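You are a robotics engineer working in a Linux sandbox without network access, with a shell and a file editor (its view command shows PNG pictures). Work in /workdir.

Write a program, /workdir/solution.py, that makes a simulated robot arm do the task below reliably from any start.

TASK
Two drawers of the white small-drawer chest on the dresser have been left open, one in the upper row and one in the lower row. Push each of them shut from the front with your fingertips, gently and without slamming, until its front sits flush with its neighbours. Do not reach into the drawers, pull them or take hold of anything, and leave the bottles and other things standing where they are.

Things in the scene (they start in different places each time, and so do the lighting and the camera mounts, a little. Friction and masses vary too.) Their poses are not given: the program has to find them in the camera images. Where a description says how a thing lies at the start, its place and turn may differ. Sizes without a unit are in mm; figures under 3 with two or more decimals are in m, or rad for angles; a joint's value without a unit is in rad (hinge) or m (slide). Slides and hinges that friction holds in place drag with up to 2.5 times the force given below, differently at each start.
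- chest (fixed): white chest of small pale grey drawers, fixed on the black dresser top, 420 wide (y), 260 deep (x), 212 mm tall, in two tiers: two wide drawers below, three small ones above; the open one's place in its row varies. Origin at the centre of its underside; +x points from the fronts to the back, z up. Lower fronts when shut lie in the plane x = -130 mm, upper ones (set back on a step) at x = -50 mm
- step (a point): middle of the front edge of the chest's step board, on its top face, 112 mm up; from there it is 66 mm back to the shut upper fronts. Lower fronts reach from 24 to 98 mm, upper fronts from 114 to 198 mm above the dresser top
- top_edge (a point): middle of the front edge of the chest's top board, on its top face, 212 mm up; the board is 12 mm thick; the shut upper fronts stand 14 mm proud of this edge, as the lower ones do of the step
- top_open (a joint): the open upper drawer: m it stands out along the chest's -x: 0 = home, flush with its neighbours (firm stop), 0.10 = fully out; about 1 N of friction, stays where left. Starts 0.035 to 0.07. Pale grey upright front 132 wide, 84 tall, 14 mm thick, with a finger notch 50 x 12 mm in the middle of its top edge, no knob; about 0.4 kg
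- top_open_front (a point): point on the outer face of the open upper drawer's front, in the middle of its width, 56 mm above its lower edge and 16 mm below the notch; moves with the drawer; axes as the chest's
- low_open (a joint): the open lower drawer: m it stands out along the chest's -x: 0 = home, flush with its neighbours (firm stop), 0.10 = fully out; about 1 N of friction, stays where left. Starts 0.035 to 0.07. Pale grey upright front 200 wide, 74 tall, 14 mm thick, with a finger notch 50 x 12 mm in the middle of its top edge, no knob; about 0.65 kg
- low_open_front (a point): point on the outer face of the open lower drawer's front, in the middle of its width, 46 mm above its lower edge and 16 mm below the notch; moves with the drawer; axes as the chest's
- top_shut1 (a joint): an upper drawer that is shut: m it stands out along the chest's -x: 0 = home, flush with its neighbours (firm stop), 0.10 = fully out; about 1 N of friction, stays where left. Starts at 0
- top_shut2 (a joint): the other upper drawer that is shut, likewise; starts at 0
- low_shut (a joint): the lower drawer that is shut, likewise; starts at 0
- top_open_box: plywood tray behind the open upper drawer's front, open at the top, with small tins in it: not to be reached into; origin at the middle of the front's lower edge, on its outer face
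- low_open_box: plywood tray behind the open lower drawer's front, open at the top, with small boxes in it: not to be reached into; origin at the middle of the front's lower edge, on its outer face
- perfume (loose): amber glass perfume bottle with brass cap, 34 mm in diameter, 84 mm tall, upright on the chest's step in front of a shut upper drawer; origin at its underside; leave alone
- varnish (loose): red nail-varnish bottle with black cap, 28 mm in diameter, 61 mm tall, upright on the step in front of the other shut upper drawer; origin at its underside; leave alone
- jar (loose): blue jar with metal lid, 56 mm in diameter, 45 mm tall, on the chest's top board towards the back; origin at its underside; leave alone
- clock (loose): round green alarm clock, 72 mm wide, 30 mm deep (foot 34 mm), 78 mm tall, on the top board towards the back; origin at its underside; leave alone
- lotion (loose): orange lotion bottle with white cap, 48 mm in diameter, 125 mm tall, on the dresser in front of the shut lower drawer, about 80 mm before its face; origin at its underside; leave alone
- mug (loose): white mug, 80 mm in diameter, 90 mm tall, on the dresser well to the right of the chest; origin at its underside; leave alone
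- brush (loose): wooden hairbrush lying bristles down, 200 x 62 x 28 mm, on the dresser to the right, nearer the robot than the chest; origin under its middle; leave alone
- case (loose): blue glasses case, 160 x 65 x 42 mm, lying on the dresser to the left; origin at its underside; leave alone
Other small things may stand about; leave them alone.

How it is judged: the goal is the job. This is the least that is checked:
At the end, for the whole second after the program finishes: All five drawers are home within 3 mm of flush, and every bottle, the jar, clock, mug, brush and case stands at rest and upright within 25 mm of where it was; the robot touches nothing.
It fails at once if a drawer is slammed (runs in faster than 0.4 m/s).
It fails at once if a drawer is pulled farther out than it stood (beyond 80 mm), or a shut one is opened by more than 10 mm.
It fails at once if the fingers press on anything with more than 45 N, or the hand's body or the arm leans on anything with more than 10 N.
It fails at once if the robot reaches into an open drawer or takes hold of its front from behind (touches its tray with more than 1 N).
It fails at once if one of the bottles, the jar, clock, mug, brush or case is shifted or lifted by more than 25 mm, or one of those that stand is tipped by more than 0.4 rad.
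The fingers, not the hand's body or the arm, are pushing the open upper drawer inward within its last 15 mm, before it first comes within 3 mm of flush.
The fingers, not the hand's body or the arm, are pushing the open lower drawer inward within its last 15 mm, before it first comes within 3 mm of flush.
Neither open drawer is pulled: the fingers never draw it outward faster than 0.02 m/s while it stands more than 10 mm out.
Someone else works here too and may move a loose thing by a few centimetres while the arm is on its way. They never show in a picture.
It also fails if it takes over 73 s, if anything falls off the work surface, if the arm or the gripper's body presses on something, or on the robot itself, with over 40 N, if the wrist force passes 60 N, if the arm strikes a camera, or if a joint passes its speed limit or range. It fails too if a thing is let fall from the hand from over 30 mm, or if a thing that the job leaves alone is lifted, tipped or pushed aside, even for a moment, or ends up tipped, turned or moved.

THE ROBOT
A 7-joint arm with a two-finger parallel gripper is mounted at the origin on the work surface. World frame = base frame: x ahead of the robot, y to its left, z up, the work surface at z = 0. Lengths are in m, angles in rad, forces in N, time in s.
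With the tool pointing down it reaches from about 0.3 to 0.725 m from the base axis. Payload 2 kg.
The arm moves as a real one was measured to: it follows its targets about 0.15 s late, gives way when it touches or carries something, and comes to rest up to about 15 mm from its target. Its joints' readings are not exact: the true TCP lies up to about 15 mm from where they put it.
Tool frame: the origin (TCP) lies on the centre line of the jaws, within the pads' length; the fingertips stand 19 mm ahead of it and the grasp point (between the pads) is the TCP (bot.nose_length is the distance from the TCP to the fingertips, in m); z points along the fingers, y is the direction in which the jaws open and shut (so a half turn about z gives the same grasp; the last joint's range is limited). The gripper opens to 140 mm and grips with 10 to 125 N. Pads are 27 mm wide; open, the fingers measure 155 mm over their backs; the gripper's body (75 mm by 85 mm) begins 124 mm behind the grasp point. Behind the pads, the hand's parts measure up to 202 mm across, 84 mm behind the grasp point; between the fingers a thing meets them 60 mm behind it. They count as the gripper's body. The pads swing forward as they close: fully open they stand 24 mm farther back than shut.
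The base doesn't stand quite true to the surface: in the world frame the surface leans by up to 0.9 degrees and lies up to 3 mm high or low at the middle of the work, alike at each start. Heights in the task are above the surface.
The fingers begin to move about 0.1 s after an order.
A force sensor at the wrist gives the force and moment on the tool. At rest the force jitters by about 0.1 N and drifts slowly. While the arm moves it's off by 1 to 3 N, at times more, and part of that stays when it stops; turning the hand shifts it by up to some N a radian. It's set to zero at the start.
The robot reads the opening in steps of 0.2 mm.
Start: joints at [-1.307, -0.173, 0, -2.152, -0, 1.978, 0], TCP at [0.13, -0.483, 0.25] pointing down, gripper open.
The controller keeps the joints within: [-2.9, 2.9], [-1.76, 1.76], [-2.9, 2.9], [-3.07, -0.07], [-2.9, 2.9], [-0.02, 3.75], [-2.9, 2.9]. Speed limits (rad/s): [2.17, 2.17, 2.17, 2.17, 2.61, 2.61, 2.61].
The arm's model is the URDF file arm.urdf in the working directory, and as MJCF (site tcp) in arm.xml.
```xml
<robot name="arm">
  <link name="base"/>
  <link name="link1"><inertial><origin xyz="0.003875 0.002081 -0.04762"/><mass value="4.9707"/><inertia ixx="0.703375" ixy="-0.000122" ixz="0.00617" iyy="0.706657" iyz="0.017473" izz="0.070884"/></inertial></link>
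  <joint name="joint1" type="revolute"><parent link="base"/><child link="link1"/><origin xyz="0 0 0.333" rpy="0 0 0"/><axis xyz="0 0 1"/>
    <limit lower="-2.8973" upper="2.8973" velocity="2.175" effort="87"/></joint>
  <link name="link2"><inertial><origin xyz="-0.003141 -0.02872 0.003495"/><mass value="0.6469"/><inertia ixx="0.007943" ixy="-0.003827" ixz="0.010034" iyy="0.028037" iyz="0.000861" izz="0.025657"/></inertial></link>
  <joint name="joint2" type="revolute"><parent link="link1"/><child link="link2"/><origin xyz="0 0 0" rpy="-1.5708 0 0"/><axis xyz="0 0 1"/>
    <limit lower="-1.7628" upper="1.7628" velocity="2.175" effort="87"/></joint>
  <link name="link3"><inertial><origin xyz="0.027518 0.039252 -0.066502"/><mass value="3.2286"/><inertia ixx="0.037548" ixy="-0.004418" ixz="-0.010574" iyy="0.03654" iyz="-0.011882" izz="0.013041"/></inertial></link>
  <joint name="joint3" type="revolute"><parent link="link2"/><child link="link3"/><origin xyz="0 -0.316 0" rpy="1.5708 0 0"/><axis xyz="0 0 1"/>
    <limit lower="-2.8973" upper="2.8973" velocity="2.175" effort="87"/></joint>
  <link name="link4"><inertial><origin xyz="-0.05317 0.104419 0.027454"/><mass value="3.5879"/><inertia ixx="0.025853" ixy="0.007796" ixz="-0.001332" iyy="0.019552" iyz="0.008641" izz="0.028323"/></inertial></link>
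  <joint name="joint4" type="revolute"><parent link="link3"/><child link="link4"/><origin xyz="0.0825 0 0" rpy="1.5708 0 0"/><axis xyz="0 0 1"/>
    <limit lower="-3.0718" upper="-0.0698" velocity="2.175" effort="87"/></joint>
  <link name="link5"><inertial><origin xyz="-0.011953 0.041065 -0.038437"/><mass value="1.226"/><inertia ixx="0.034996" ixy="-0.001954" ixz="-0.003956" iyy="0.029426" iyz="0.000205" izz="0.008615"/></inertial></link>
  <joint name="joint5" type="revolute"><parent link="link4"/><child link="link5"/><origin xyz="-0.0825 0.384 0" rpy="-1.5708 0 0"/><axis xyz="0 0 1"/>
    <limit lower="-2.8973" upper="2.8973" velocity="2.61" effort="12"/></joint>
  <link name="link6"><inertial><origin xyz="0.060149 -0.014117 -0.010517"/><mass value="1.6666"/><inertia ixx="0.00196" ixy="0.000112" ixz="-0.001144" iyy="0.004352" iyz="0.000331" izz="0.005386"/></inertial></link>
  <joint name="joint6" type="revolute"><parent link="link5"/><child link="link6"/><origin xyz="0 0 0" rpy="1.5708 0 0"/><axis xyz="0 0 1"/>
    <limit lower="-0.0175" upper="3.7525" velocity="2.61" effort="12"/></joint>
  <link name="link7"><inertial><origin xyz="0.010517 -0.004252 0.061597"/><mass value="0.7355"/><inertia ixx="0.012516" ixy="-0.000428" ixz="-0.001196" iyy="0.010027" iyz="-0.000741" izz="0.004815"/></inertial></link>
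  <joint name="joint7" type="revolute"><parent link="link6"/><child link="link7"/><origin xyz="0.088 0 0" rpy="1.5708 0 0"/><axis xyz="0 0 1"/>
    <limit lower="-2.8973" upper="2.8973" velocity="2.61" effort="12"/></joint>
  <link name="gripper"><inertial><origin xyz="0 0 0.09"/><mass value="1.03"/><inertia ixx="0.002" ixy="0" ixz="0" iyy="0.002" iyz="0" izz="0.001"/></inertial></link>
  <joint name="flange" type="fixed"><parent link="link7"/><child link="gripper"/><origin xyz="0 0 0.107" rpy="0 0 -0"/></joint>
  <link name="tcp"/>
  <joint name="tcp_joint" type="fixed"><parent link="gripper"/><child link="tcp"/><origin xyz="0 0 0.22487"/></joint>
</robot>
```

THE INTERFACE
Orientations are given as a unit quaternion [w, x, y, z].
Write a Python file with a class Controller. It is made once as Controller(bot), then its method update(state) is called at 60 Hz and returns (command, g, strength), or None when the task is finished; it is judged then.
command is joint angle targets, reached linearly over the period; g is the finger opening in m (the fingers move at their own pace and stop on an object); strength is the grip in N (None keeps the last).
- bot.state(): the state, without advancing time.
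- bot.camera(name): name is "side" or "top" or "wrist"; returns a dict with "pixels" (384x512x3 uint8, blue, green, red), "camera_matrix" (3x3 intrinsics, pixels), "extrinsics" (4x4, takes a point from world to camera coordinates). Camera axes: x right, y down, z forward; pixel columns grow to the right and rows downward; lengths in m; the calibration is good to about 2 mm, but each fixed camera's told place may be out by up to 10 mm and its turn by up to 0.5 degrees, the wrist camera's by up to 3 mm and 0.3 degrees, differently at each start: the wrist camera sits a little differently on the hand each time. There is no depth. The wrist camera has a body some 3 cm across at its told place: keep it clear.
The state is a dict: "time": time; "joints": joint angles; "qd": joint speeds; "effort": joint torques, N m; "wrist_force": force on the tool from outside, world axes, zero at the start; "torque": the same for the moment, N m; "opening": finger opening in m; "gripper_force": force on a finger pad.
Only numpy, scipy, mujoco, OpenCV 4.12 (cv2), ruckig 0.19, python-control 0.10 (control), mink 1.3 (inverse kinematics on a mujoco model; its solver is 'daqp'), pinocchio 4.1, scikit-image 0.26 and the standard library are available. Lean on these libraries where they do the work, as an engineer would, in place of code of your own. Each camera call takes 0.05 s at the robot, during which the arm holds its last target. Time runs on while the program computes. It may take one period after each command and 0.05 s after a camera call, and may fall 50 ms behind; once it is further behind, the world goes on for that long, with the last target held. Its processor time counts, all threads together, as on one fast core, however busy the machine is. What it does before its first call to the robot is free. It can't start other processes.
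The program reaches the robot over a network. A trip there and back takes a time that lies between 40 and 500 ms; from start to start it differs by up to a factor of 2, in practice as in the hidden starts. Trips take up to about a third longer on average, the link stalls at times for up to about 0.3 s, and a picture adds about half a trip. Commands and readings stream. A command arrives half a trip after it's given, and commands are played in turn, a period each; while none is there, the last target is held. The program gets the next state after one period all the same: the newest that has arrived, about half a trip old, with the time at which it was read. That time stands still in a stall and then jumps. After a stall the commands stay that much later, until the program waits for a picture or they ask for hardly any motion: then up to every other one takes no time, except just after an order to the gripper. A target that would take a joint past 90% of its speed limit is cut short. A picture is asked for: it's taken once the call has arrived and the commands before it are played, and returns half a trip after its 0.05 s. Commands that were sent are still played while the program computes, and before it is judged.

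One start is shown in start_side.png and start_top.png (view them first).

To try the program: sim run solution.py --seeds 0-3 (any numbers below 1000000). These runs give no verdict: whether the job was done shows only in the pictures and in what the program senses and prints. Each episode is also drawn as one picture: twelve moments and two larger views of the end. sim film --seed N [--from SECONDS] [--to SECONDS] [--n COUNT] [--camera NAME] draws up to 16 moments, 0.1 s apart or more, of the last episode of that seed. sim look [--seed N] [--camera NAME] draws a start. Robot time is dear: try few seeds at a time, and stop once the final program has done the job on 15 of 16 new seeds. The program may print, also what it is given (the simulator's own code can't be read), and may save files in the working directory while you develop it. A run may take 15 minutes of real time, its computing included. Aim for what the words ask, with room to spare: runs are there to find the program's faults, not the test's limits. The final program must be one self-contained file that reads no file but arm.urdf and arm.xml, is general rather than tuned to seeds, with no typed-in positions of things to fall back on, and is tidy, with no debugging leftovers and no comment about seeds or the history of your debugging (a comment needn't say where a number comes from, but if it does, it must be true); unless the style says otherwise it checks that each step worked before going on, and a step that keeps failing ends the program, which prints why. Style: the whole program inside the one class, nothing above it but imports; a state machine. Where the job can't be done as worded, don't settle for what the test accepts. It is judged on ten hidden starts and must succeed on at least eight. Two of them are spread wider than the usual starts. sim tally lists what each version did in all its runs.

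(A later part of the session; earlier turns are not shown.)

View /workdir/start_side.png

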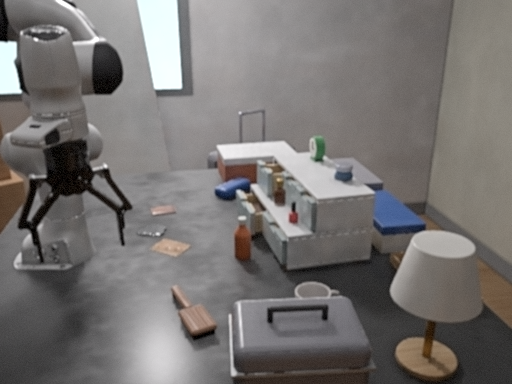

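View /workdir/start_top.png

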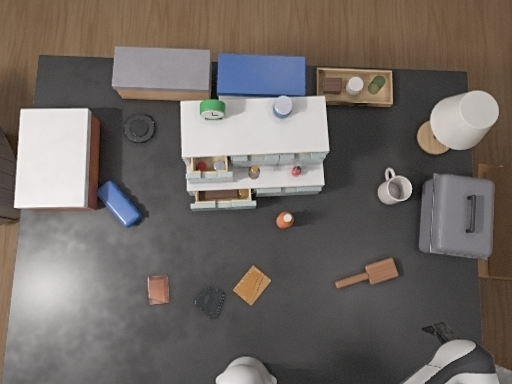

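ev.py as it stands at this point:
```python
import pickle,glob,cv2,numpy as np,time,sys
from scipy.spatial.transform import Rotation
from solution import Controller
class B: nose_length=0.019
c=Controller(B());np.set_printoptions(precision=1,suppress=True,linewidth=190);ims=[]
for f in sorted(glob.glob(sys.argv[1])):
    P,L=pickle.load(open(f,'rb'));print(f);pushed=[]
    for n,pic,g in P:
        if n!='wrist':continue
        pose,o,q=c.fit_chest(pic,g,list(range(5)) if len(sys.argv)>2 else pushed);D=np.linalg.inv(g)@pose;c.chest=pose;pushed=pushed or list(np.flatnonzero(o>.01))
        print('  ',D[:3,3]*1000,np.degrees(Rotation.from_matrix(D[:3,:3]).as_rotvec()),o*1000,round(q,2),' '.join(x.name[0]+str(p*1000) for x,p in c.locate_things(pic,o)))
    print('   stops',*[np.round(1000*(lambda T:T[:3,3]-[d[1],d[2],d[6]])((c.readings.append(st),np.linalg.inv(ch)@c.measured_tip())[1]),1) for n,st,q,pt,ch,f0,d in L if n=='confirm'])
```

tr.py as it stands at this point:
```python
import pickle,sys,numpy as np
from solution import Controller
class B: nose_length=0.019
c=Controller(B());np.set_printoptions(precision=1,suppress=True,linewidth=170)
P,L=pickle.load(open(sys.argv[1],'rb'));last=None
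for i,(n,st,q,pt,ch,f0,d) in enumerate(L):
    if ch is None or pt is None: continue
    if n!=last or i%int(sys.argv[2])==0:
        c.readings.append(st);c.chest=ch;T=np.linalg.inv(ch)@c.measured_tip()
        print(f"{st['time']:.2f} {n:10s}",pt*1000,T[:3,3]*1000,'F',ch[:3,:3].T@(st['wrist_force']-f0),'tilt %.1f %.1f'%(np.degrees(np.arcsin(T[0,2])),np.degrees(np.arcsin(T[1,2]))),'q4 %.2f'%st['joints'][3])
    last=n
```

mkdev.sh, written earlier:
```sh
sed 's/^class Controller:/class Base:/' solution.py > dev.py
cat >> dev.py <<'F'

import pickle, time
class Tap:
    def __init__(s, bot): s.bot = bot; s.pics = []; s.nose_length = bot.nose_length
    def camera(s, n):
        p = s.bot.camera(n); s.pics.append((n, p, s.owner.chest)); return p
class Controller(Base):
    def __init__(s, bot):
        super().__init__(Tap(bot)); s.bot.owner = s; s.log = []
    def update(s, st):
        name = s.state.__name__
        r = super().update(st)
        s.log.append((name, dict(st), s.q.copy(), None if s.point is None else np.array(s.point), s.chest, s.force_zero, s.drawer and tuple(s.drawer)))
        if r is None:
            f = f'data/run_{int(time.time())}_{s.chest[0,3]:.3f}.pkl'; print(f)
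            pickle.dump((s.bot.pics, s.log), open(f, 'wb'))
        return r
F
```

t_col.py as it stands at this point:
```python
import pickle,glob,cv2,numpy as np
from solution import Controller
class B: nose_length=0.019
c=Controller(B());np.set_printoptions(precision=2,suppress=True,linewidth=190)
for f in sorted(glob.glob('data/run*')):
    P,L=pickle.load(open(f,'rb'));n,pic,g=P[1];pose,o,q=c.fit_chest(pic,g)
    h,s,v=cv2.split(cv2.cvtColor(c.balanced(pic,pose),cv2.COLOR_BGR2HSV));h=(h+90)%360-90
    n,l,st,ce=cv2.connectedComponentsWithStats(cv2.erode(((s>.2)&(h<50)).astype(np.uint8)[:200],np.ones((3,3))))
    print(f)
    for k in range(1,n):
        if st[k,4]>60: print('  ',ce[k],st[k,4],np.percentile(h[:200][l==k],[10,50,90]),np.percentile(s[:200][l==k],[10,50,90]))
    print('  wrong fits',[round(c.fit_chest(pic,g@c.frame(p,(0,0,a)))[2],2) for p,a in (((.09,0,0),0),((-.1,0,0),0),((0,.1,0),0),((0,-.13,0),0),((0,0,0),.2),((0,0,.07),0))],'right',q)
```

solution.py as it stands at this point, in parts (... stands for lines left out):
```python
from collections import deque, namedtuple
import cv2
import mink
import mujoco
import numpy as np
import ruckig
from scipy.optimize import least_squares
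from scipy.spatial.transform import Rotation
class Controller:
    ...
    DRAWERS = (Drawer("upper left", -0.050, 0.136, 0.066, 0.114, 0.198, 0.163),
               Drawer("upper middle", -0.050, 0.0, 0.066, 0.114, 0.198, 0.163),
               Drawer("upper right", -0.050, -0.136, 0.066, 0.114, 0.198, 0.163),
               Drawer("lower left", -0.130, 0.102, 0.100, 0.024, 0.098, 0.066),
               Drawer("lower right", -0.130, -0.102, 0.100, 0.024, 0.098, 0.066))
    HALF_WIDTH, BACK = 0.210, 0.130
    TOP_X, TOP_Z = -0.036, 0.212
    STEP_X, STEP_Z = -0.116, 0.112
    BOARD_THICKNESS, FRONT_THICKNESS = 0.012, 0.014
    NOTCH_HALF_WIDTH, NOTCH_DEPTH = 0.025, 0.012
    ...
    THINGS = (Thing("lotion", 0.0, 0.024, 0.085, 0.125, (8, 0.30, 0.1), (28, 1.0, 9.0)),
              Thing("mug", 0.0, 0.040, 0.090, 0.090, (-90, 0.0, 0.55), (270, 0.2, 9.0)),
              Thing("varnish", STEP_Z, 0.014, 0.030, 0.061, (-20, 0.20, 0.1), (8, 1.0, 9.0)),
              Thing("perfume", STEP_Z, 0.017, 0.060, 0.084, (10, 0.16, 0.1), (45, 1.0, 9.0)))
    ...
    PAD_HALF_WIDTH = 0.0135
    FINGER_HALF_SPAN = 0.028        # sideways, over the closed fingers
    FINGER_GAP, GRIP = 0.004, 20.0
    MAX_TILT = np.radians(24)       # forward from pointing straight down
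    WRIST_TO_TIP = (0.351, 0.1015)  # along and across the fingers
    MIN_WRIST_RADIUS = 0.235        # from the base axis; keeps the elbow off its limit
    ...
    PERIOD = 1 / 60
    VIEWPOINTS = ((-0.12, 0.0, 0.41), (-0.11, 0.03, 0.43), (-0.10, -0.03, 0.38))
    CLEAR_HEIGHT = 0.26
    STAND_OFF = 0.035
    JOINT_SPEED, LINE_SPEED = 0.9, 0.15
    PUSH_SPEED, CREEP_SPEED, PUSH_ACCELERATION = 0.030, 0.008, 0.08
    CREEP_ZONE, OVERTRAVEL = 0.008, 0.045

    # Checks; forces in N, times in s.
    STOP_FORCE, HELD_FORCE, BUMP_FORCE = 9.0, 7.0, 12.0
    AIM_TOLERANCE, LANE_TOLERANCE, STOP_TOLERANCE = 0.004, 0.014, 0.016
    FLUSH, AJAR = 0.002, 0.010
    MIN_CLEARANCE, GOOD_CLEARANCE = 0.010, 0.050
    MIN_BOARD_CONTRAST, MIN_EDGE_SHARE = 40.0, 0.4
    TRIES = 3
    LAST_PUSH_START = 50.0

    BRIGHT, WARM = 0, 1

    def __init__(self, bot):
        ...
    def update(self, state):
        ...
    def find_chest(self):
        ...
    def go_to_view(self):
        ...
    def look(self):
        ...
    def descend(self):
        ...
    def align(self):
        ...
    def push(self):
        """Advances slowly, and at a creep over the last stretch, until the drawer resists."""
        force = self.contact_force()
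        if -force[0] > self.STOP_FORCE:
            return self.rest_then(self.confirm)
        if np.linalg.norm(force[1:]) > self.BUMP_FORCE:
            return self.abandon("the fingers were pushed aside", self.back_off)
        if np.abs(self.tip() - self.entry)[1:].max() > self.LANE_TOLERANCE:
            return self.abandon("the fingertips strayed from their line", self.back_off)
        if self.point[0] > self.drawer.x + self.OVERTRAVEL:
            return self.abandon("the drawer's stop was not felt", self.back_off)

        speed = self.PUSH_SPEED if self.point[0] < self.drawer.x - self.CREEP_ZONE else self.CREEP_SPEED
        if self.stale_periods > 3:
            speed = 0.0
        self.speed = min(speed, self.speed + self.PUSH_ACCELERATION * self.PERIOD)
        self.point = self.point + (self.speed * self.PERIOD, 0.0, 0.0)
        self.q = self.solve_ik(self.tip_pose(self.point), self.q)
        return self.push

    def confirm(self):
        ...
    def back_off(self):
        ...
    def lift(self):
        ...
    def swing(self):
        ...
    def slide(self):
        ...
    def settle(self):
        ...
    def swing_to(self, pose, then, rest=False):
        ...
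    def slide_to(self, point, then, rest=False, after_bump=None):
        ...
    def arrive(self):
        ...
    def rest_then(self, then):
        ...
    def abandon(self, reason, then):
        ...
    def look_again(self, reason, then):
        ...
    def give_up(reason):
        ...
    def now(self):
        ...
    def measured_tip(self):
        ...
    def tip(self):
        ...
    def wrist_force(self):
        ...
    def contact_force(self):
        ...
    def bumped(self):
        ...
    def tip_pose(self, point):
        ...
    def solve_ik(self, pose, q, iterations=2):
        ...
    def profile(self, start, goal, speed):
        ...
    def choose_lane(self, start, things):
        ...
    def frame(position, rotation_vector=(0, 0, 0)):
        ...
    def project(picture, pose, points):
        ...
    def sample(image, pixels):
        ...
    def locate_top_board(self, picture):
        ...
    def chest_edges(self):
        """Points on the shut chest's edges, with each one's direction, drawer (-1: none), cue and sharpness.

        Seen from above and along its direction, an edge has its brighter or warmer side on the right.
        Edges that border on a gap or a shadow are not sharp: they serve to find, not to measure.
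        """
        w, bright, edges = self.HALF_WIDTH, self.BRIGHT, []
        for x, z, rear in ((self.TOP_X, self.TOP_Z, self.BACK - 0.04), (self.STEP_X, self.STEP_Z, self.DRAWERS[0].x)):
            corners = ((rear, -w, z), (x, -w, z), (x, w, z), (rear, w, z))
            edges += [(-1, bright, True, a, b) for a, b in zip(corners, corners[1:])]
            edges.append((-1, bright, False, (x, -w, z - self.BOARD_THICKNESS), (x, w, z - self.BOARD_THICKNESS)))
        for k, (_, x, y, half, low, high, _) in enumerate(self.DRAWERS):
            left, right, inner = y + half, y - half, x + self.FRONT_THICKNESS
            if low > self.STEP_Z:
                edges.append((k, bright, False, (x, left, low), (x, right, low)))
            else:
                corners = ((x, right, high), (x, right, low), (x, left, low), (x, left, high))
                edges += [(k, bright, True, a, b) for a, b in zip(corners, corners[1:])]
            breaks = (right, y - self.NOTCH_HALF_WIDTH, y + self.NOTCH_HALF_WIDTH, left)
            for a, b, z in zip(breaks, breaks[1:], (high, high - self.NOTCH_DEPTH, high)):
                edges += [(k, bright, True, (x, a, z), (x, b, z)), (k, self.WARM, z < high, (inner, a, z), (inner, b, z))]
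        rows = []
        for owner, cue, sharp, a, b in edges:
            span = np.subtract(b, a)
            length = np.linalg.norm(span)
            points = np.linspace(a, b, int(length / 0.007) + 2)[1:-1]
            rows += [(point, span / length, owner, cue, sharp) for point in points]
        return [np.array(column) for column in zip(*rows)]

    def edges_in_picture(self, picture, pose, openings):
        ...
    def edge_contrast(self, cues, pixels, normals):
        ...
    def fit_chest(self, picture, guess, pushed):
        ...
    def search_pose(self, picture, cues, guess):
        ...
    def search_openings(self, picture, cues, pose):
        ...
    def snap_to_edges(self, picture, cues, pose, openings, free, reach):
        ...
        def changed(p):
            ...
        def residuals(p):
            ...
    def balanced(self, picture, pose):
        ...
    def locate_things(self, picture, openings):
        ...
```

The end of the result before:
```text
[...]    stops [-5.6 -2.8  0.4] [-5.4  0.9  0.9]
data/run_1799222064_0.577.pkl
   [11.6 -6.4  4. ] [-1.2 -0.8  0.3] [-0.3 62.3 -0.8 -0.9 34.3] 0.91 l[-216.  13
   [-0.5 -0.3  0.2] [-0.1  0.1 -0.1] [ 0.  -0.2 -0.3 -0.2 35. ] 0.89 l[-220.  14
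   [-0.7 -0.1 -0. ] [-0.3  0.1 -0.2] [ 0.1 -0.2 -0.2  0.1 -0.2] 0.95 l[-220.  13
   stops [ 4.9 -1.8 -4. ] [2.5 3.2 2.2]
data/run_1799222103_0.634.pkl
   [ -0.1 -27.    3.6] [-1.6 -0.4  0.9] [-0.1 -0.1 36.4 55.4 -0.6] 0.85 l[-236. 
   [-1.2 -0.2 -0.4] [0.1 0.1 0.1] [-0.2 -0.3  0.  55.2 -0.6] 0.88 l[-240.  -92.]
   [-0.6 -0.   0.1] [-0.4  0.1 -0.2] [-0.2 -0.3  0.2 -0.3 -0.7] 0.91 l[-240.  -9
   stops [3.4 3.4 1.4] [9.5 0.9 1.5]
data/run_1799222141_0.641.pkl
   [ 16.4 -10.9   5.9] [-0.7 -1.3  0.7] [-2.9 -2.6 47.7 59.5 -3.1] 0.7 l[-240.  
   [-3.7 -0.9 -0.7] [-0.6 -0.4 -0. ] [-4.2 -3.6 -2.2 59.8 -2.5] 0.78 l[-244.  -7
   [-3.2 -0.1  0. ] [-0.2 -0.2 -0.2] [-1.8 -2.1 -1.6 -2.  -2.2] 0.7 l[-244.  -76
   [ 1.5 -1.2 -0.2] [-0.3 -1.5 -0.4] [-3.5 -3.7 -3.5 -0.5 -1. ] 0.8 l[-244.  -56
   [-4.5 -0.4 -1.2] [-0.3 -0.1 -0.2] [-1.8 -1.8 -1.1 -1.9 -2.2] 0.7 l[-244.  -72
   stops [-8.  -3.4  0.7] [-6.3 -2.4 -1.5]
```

```bash
cd /workdir; cat > t_stress.py <<'E'
import pickle,glob,cv2,numpy as np,sys
from multiprocessing import Pool
from solution import Controller
class B: nose_length=0.019
c=Controller(B());np.set_printoptions(precision=1,suppress=True,linewidth=190);cv2.setNumThreads(1)
if sys.argv[1]=='noboard': c.edge_sharp=c.edge_sharp&~((c.edge_owners<0)&(np.abs(c.edge_directions[:,1])>.9))
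def job(f):
    rng=np.random.default_rng(1);P,L=pickle.load(open(f,'rb'));pushed=[];out=f+'\n'
    for n,pic,g in P[1:]:
        pose,o,q=c.fit_chest(pic,g,pushed);O=[];X=[];Q=[]
        for t in range(8):
            im=pic['pixels'].astype(np.float32);h=rng.uniform(0,.2);im=(im*(1-h)+200*h)*rng.uniform(.7,1.15)*rng.uniform(.93,1.07,3)
            im=cv2.GaussianBlur(im,(0,0),rng.uniform(.2,.8))+rng.normal(0,2,im.shape);p2=dict(pic,pixels=np.clip(im,0,255).astype(np.uint8))
            a,b,q2=c.fit_chest(p2,pose@c.frame(rng.uniform(-1,1,3)*(.03,.03,.018),rng.uniform(-1,1,3)*(.025,.025,.045)),pushed)
            O.append(b);Q.append(q2);X.append((np.linalg.inv(pose)@a@(-.09,0,.11,1))[:3]-(-.09,0,.11))
        pushed=pushed or list(np.flatnonzero(o>.01));O=np.array(O)*1000
        out+=f'  {o[pushed]*1000} min {O.min(0)} max {O.max(0)} pos {np.abs(X).max(0)*1000} q {q:.2f} {min(Q):.2f}\n'
    return out
with Pool(4) as p: print(''.join(p.map(job,sorted(glob.glob(sys.argv[2])))))
E
export OMP_NUM_THREADS=1 OPENBLAS_NUM_THREADS=1; python t_stress.py asis 'data/run*'; python t_stress.py noboard 'data/run*'
```

```text
data/run_1799222009_0.678.pkl
  [65.9 51.5] min [ 0.  65.7  0.  51.5  0. ] max [ 0.  66.   0.  51.7  0. ] pos [0.1 0.2 0.1] q 0.85 0.79
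  [ 0.8 51.4] min [ 0.  -0.   0.  51.3  0. ] max [ 0.   2.2  0.  51.5  0. ] pos [0.1 0.1 0.1] q 0.84 0.78
  [ 0.4 -0.4] min [ 0.  -0.1  0.  -0.4  0. ] max [ 0.   0.8  0.  -0.3  0. ] pos [0.1 0.1 0.1] q 0.88 0.81
data/run_1799222064_0.577.pkl
  [62.7 35.1] min [ 0.  62.4  0.   0.  35. ] max [ 0.  62.7  0.   0.  35.2] pos [0.1 0.2 0.1] q 0.88 0.84
  [-0.1 35.1] min [ 0.  -0.3  0.   0.  35.1] max [ 0.  -0.   0.   0.  35.2] pos [0.1 0.1 0.1] q 0.89 0.88
  [-0.1 -0.2] min [ 0.  -0.4  0.   0.  -0.2] max [ 0.  -0.1  0.   0.  -0.1] pos [0.1 0.1 0.1] q 0.95 0.92
data/run_1799222103_0.634.pkl
  [36.5 55.8] min [ 0.   0.  36.4 55.6  0. ] max [ 0.   0.  36.5 55.8  0. ] pos [0.2 0.2 0.2] q 0.85 0.84
  [ 0.2 55.7] min [ 0.   0.   0.2 55.5  0. ] max [ 0.   0.   0.6 55.8  0. ] pos [0.1 0.1 0.2] q 0.85 0.84
  [0.3 0. ] min [ 0.   0.   0.3 -0.1  0. ] max [0.  0.  0.5 0.1 0. ] pos [0.1 0.2 0.2] q 0.91 0.86
data/run_1799222141_0.641.pkl
  [48.9 62.6] min [ 0.   0.  44.4 59.7  0. ] max [ 0.   0.  48.4 62.6  0. ] pos [2.2 3.7 2.9] q 0.63 0.58
  [-0.3 62.5] min [ 0.   0.  -4.4 60.5  0. ] max [ 0.   0.  -0.6 62.5  0. ] pos [1.9 0.9 3.1] q 0.65 0.62
  [-0.6 -0.5] min [ 0.   0.  -5.  -0.6  0. ] max [ 0.   0.  -0.6  0.7  0. ] pos [0.4 0.6 3.5] q 0.69 0.69
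  [-3.6  0.1] min [ 0.   0.  -4.1  0.2  0. ] max [ 0.   0.  -2.4  0.5  0. ] pos [0.1 0.1 0.2] q 0.78 0.71
  [-0.3 -0.7] min [ 0.   0.  -4.6 -1.   0. ] max [ 0.   0.  -0.7  0.6  0. ] pos [0.3 0.6 3.4] q 0.70 0.66

data/run_1799222009_0.678.pkl
  [65.7 51.5] min [ 0.  65.6  0.  51.5  0. ] max [ 0.  65.9  0.  51.7  0. ] pos [0.1 0.2 0.2] q 0.93 0.83
  [ 0.7 51.3] min [ 0.  -0.2  0.  51.3  0. ] max [ 0.   1.6  0.  51.5  0. ] pos [0.1 0.2 0.2] q 0.88 0.80
  [ 0.2 -0.2] min [ 0.  -0.6  0.  -0.2  0. ] max [0.  0.6 0.  0.1 0. ] pos [0.1 0.2 0.1] q 0.83 0.73
data/run_1799222064_0.577.pkl
  [62.8 35.3] min [ 0.  62.6  0.   0.  35.2] max [ 0.  62.9  0.   0.  35.5] pos [0.1 0.2 0.1] q 0.98 0.94
  [ 0.  35.1] min [ 0.  -0.2  0.   0.  35.1] max [ 0.   0.1  0.   0.  35.2] pos [0.1 0.1 0.1] q 0.98 0.97
  [-0.1 -0.3] min [ 0.  -0.3  0.   0.  -0.4] max [ 0.   0.   0.   0.  -0.2] pos [0.1 0.2 0.1] q 0.98 0.95
data/run_1799222103_0.634.pkl
  [36.7 55.7] min [ 0.   0.  36.4 55.6  0. ] max [ 0.   0.  36.7 55.8  0. ] pos [0.2 0.1 0.2] q 0.88 0.88
  [ 0.4 55.7] min [ 0.   0.   0.4 55.5  0. ] max [ 0.   0.   0.8 55.8  0. ] pos [0.2 0.2 0.2] q 0.91 0.88
  [0.8 0.2] min [0.  0.  0.4 0.1 0. ] max [0.  0.  1.  0.3 0. ] pos [0.1 0.3 0.2] q 0.89 0.82
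data/run_1799222141_0.641.pkl
  [50.3 62.8] min [ 0.   0.  49.1 62.8  0. ] max [ 0.   0.  50.3 63.1  0. ] pos [0.2 0.2 0.3] q 0.76 0.63
  [ 0.3 62.7] min [ 0.   0.  -0.2 62.8  0. ] max [ 0.   0.   1.  62.9  0. ] pos [0.2 0.1 0.3] q 0.79 0.67
  [0.4 0.4] min [ 0.   0.  -0.6  0.4  0. ] max [0.  0.  0.9 0.5 0. ] pos [0.2 0.1 0.2] q 0.77 0.63
  [-0.   0.5] min [ 0.   0.  -1.5  0.4  0. ] max [0.  0.  1.  0.6 0. ] pos [0.3 0.3 0.4] q 0.74 0.64
  [0.6 0.2] min [ 0.   0.  -0.6  0.1  0. ] max [0.  0.  1.1 0.5 0. ] pos [0.1 0.1 0.4] q 0.76 0.64
```

```bash
cd /workdir; python - <<'E'
s=open('solution.py').read()
def rep(a,b):
    global s
    assert s.count(a)==1,a
    s=s.replace(a,b)
rep('''            corners = ((rear, -w, z), (x, -w, z), (x, w, z), (rear, w, z))
            edges += [(-1, bright, True, a, b) for a, b in zip(corners, corners[1:])]
            edges.append((-1, bright, False, (x, -w, z - self.BOARD_THICKNESS), (x, w, z - self.BOARD_THICKNESS)))
''','''            edges += [(-1, bright, True, (rear, -w, z), (x, -w, z)), (-1, bright, True, (x, w, z), (rear, w, z))]
            edges += [(-1, bright, False, (x, -w, h), (x, w, h)) for h in (z, z - self.BOARD_THICKNESS)]
''')
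rep("Edges that border on a gap or a shadow are not sharp","Edges that run close to a gap or a shadow are not sharp")
open('solution.py','w').write(s)
E
sed -i 's/c.fit_chest(pic,g)/c.fit_chest(pic,g,[])/; s/(0,0,a)))\[2\]/(0,0,a)),[])[2]/' t_col.py; python t_col.py | grep wrong | sed 's/np.float64//g'
python - <<'E'
from solution import Controller
class B: nose_length=0.019
c=Controller(B());T={t.name:t for t in c.THINGS}
for k,st,th in ((3,-.22,[('lotion',(-.21,-.1))]),(3,-.22,[('lotion',(-.21,.03))]),(3,-.22,[('lotion',(-.21,.10))]),(4,-.22,[('mug',(-.2,-.2))]),(1,-.13,[('perfume',(-.07,.08)),('varnish',(-.07,-.136))]),(1,-.155,[('lotion',(-.21,0))]),(1,-.09,[('perfume',(-.08,0))])):
    c.drawer=c.DRAWERS[k];print(c.drawer.name,th,[round(float(v),3) for v in c.choose_lane(st,[(T[n],p) for n,p in th])])
E
sh mkdev.sh; for s in 145 185 141; do sim run dev.py --seeds $s; done; python ev.py 'data/run*' | tail -15
```

```text
  wrong fits [(0.93), (0.15), (0.17), (0.26), (0.83), (0.33)] right 0.9310344827586207
  wrong fits [(0.59), (0.18), (0.33), (0.3), (0.39), (0.24)] right 0.9793103448275862
  wrong fits [(0.52), (0.13), (0.29), (0.29), (0.27), (0.41)] right 0.8793103448275862
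  wrong fits [(0.42), (0.12), (0.29), (0.22), (0.27), (0.45)] right 0.7551724137931034
lower left [('lotion', (-0.21, -0.1))] [0.102, 0.05]
lower left [('lotion', (-0.21, 0.03))] [0.132, 0.05]
lower left [('lotion', (-0.21, 0.1))] [0.162, 0.01]
lower right [('mug', (-0.2, -0.2))] [-0.078, 0.05]
upper middle [('perfume', (-0.07, 0.08)), ('varnish', (-0.07, -0.136))] [-0.016, 0.05]
upper middle [('lotion', (-0.21, 0))] [0.0, 0.05]
upper middle [('perfume', (-0.08, 0))] [0.0, -0.017]
seed 145: ran (36.63 s, 0.93 s of it while the program computed)
  peaks (forces smoothed over 0.04 s; joint_speed as a share of its limit): {'wrist_N': 12.44, 'joint_speed': 0.41}
  printed:
    standing out: upper left 48.8 mm, lower left 49.4 mm
    upper left drawer: stop felt with 11.6 N
    standing out: upper left 0.0 mm, lower left 49.3 mm
    lower left drawer: stop felt with 11.0 N
    standing out: upper left 0.2 mm, lower left 0.4 mm
    done: both drawers are flush
    data/run_1799222724_0.647.pkl
seed 145 drawn, picture: /workdir/pics/film_10_145.png
1 run
seed 185: ran (39.33 s, 0.92 s of it while the program computed)
  peaks (forces smoothed over 0.04 s; joint_speed as a share of its limit): {'wrist_N': 12.95, 'joint_speed': 0.43}
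  printed:
    standing out: upper middle 60.2 mm, lower right 62.6 mm
    upper middle drawer: stop felt with 10.5 N
    standing out: upper middle 0.2 mm, lower right 62.5 mm
    lower right drawer: stop felt with 11.1 N
    standing out: upper middle 0.1 mm, lower right -0.4 mm
    done: both drawers are flush
    data/run_1799222763_0.724.pkl
seed 185 drawn, picture: /workdir/pics/film_11_185.png
1 run
seed 141: ran (37.3 s, 0.88 s of it while the program computed)
  peaks (forces smoothed over 0.04 s; joint_speed as a share of its limit): {'wrist_N': 12.14, 'joint_speed': 0.43}
  printed:
    standing out: upper left 35.4 mm, lower left 64.4 mm
    upper left drawer: stop felt with 11.2 N
    standing out: upper left 0.4 mm, lower left 64.5 mm
    lower left drawer: stop felt with 11.3 N
    standing out: upper left 0.5 mm, lower left 0.5 mm
    done: both drawers are flush
    data/run_1799222798_0.596.pkl
seed 141 drawn, picture: /workdir/pics/film_12_141.png
1 run
data/run_1799222724_0.647.pkl
   [ 23.8 -13.1  11.1] [-0.6 -1.7  1.9] [48.8  0.   0.  49.4  0. ] 0.96 l[-228. -112.] m[-172. -276.] v[ -72. -144.] p[-72.   8.]
   [-0.9 -0.7 -0.3] [-0.1  0.1 -0. ] [ 0.   0.   0.  49.3  0. ] 0.98 l[-228. -112.] m[-172. -268.] v[ -76. -144.] p[-68.   8.]
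   [ 0.3 -0.1 -0. ] [-0.2 -0.1 -0.1] [0.2 0.  0.  0.4 0. ] 0.99 l[-228. -112.] m[-172. -272.] v[ -76. -144.] p[-68.   8.]
   stops [-1.8 -5.4 -4. ] [-4.9 -2.5 -1.9]
data/run_1799222763_0.724.pkl
   [11.9 -6.4  5.1] [-0.9 -1.3  1.8] [ 0.  60.2  0.   0.  62.6] 0.97 l[-224.  124.] v[-68. 132.] p[ -76. -120.]
   [-0.2 -0.2 -0.2] [-0.2  0.  -0.1] [ 0.   0.2  0.   0.  62.5] 0.97 l[-228.  128.] v[-68. 128.] p[ -72. -120.]
   [ 0.1 -0.3  0.2] [-0.4  0.  -0.2] [ 0.   0.1  0.   0.  -0.4] 0.97 l[-228.  124.] v[-72. 128.] p[ -72. -120.]
   stops [ 0.  -1.2  1.8] [-2.2 -3.1  4.9]
data/run_1799222798_0.596.pkl
   [18.8  2.1 11.1] [-0.  -1.6  2. ] [35.4  0.   0.  64.4  0. ] 0.9 l[-240. -104.] v[ -76. -128.] p[-68.  20.]
   [-0.3 -0.4  0.1] [-0. -0. -0.] [ 0.4  0.   0.  64.5  0. ] 0.89 l[-240. -104.] v[ -76. -128.] p[-68.  20.]
   [ 0.3 -0.2 -0.1] [-0.1 -0.1 -0.1] [0.5 0.  0.  0.5 0. ] 0.91 l[-232.  -96.] v[ -76. -128.] p[-68.  20.]
   stops [-3.4 -7.1 -3.2] [-7.  -0.2  0.2]
```

```bash
cd /workdir; cat > t_dev.py <<'E'
import pickle,glob,numpy as np,sys
from solution import Controller
class B: nose_length=0.019
c=Controller(B());np.set_printoptions(precision=1,suppress=True,linewidth=170)
for f in sorted(glob.glob(sys.argv[1])):
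    P,L=pickle.load(open(f,'rb'));D=[];F=[];q4=[];V=[];prev=None;Fr=[];guard=False;G=[]
    for n,st,q,pt,ch,f0,d in L:
        q4.append(st['joints'][3])
        if n=='descend':guard=True
        if n=='push':
            guard=False
            c.readings.append(st);T=np.linalg.inv(ch)@c.measured_tip();D.append((T[1,3]-d[2],T[2,3]-d[6],np.degrees(np.arcsin(T[0,2]))/1000));F.append(ch[:3,:3].T@(st['wrist_force']-f0));V.append((st['time'],T[0,3]))
        if guard:G.append(np.linalg.norm(st['wrist_force']-f0))
    V=np.array(V);dt=V[6:,0]-V[:-6,0];ok=(dt>.05)&(dt<.5)
    print(f[-9:],'dev y,z,tilt',np.min(D,0)*1000,np.max(D,0)*1000,'F',np.abs(F).max(0),'descent F %.1f'%max(G),'q4 %.2f'%min(q4),'v %.3f'%((V[6:,1]-V[:-6,1])[ok]/dt[ok]).max())
E
python t_dev.py 'data/run*'; python tr.py data/run_*0.596.pkl 1000 | grep -E "push|confirm"; sim film --seed 141 --from 22 --to 33 --n 12 --camera side; sim film --seed 141 --from 8 --to 31 --n 12 --camera wrist
```

```text
0.678.pkl dev y,z,tilt [-2.7 -2.7 18.9] [ 2.   2.5 22.6] F [9.4 1.9 4.6] descent F 2.0 q4 -2.70 v 0.033
0.577.pkl dev y,z,tilt [-3.1 -4.2 13.4] [ 3.7  2.9 22.8] F [10.   1.3  5.9] descent F 2.3 q4 -2.92 v 0.033
0.634.pkl dev y,z,tilt [-0.9 -3.1 11.5] [ 3.9  3.  22.3] F [9.7 1.9 6.3] descent F 1.8 q4 -2.96 v 0.032
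0.641.pkl dev y,z,tilt [-5.3 -2.8 19. ] [-0.9  2.2 23.4] F [9.4 2.4 5. ] descent F 1.8 q4 -2.82 v 0.038
0.647.pkl dev y,z,tilt [-6.2 -4.2 18.7] [-0.6  0.7 22. ] F [9.5 1.9 4.6] descent F 1.8 q4 -2.80 v 0.037
0.724.pkl dev y,z,tilt [-3.1 -2.8 22.7] [ 1.1  5.9 24.5] F [9.5 1.9 5.9] descent F 2.0 q4 -2.90 v 0.033
0.596.pkl dev y,z,tilt [-7.1 -3.6 19.5] [ 2.3  1.6 21.4] F [9.4 1.  3.6] descent F 2.5 q4 -2.74 v 0.032
8.47 push       [-120.3  136.   163. ] [-123.   132.5  159.4] F [ 0.1  0.1 -0.1] tilt 20.9 -0.4 q4 -2.42
14.18 confirm    [-36.3 136.  163. ] [-53.4 128.9 159.8] F [-11.2  -1.4   4.1] tilt 21.3 -0.3 q4 -2.28
24.30 push       [-229.5  108.3   67.9] [-232.9  104.2   66.6] F [-0.1 -0.1 -0.1] tilt 20.0 -0.6 q4 -2.72
30.76 confirm    [-120.2  108.3   67.9] [-137.   101.8   66.2] F [-11.3  -0.6   4.5] tilt 19.6 -1.2 q4 -2.54
picture: /workdir/pics/part_0_141.png
picture: /workdir/pics/part_1_141.png
```

View /workdir/pics/part_0_141.png

View /workdir/pics/part_1_141.png

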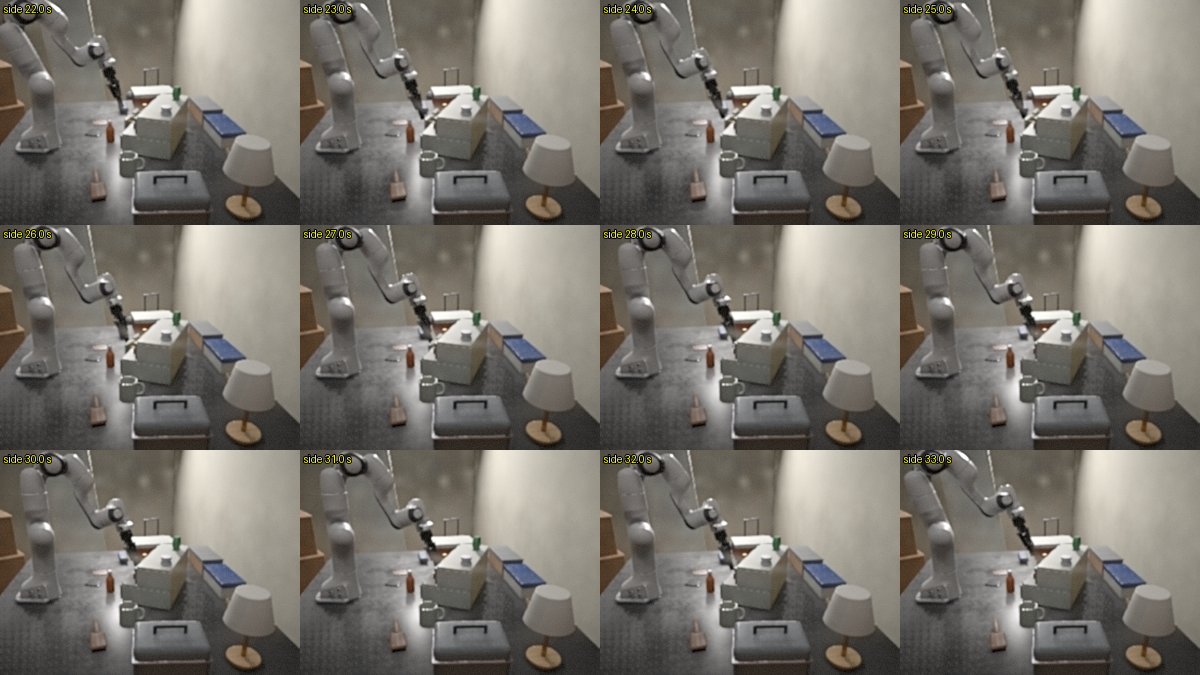

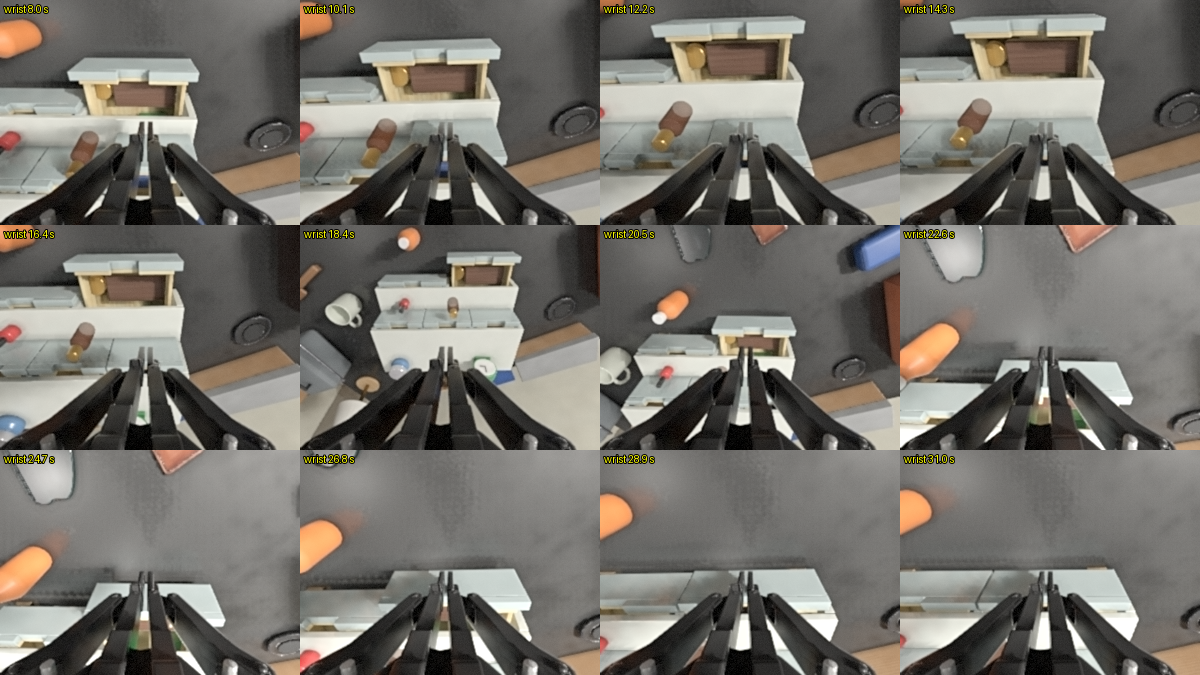

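```bash
cd /workdir; python - <<'E'
s=open('solution.py').read()
def rep(a,b):
    global s
    assert s.count(a)==1,a
    s=s.replace(a,b)
rep("40.0, 0.4","40.0, 0.55")
rep("MIN_CLEARANCE, GOOD_CLEARANCE = 0.010","MIN_CLEARANCE, GOOD_CLEARANCE = 0.015")
rep("AIM_TOLERANCE, LANE_TOLERANCE, STOP_TOLERANCE = 0.004, 0.014, 0.016","AIM_TOLERANCE, STOP_TOLERANCE = 0.004, 0.016\n    LANE_TOLERANCE = (0.020, 0.013)  # sideways, in height")
rep("if np.abs(self.tip() - self.entry)[1:].max() > self.LANE_TOLERANCE:","if (np.abs(self.tip() - self.entry)[1:] > self.LANE_TOLERANCE).any():")
open('solution.py','w').write(s)
E
sh mkdev.sh; cp dev.py dev2.py; cat >> dev2.py <<'E'
    def push(s):
        if sum(s.pushes.values())==1 and s.tip()[0] > s.drawer.x - 0.004:
            print('INJECTED early stop'); return s.back_off
        return super().push()
    def confirm(s):
        pickle.dump((s.bot.bot.camera('wrist'), s.chest, s.measured_tip(), tuple(s.drawer), s.bot.bot.camera('side')), open(f'data/close_{s.drawer.name[:5]}.pkl','wb'))
        return super().confirm()
E
sim run dev2.py --seeds 116
python - <<'E'
import pickle,glob,cv2,numpy as np
from solution import Controller
class B: nose_length=0.019
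c=Controller(B());ims=[]
for f in sorted(glob.glob('data/close*')):
    pic,ch,T,d,side=pickle.load(open(f,'rb'));print(f,(np.linalg.inv(ch)@T)[:3,3])
    im=cv2.resize(pic['pixels'],None,fx=2,fy=2,interpolation=cv2.INTER_CUBIC);im=(255*(im/255)**.7).astype(np.uint8)
    for u in c.edges_in_picture(pic,ch,np.zeros(5))[0]: cv2.circle(im,tuple(((u+.5)*2-.5).round().astype(int)),1,(0,0,255),-1)
    ims.append(np.hstack([im[100:700],cv2.resize(side['pixels'][70:270,120:380],None,fx=3,fy=3,interpolation=cv2.INTER_CUBIC)]))
cv2.imwrite('m.png',np.vstack(ims))
E
```

View /workdir/m.png

```text
seed 116: ran (52.48 s, 1.13 s of it while the program computed)
  peaks (forces smoothed over 0.04 s; joint_speed as a share of its limit): {'wrist_N': 12.92, 'joint_speed': 0.43}
  printed:
    standing out: upper right 36.7 mm, lower left 55.9 mm
    INJECTED early stop
    standing out: upper right 4.6 mm, lower left 55.6 mm
    lower left drawer: stop felt with 11.1 N
    standing out: upper right 4.8 mm, lower left 0.0 mm
    upper right drawer: stop felt with 11.0 N
    standing out: upper right 0.4 mm, lower left -0.1 mm
    done: both drawers are flush
    data/run_1799222890_0.634.pkl
seed 116 drawn, picture: /workdir/pics/film_13_116.png
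1 run
data/close_lower.pkl [-0.11994037  0.10297966  0.06744806]
data/close_upper.pkl [-0.04569413 -0.13261996  0.16461228]
```

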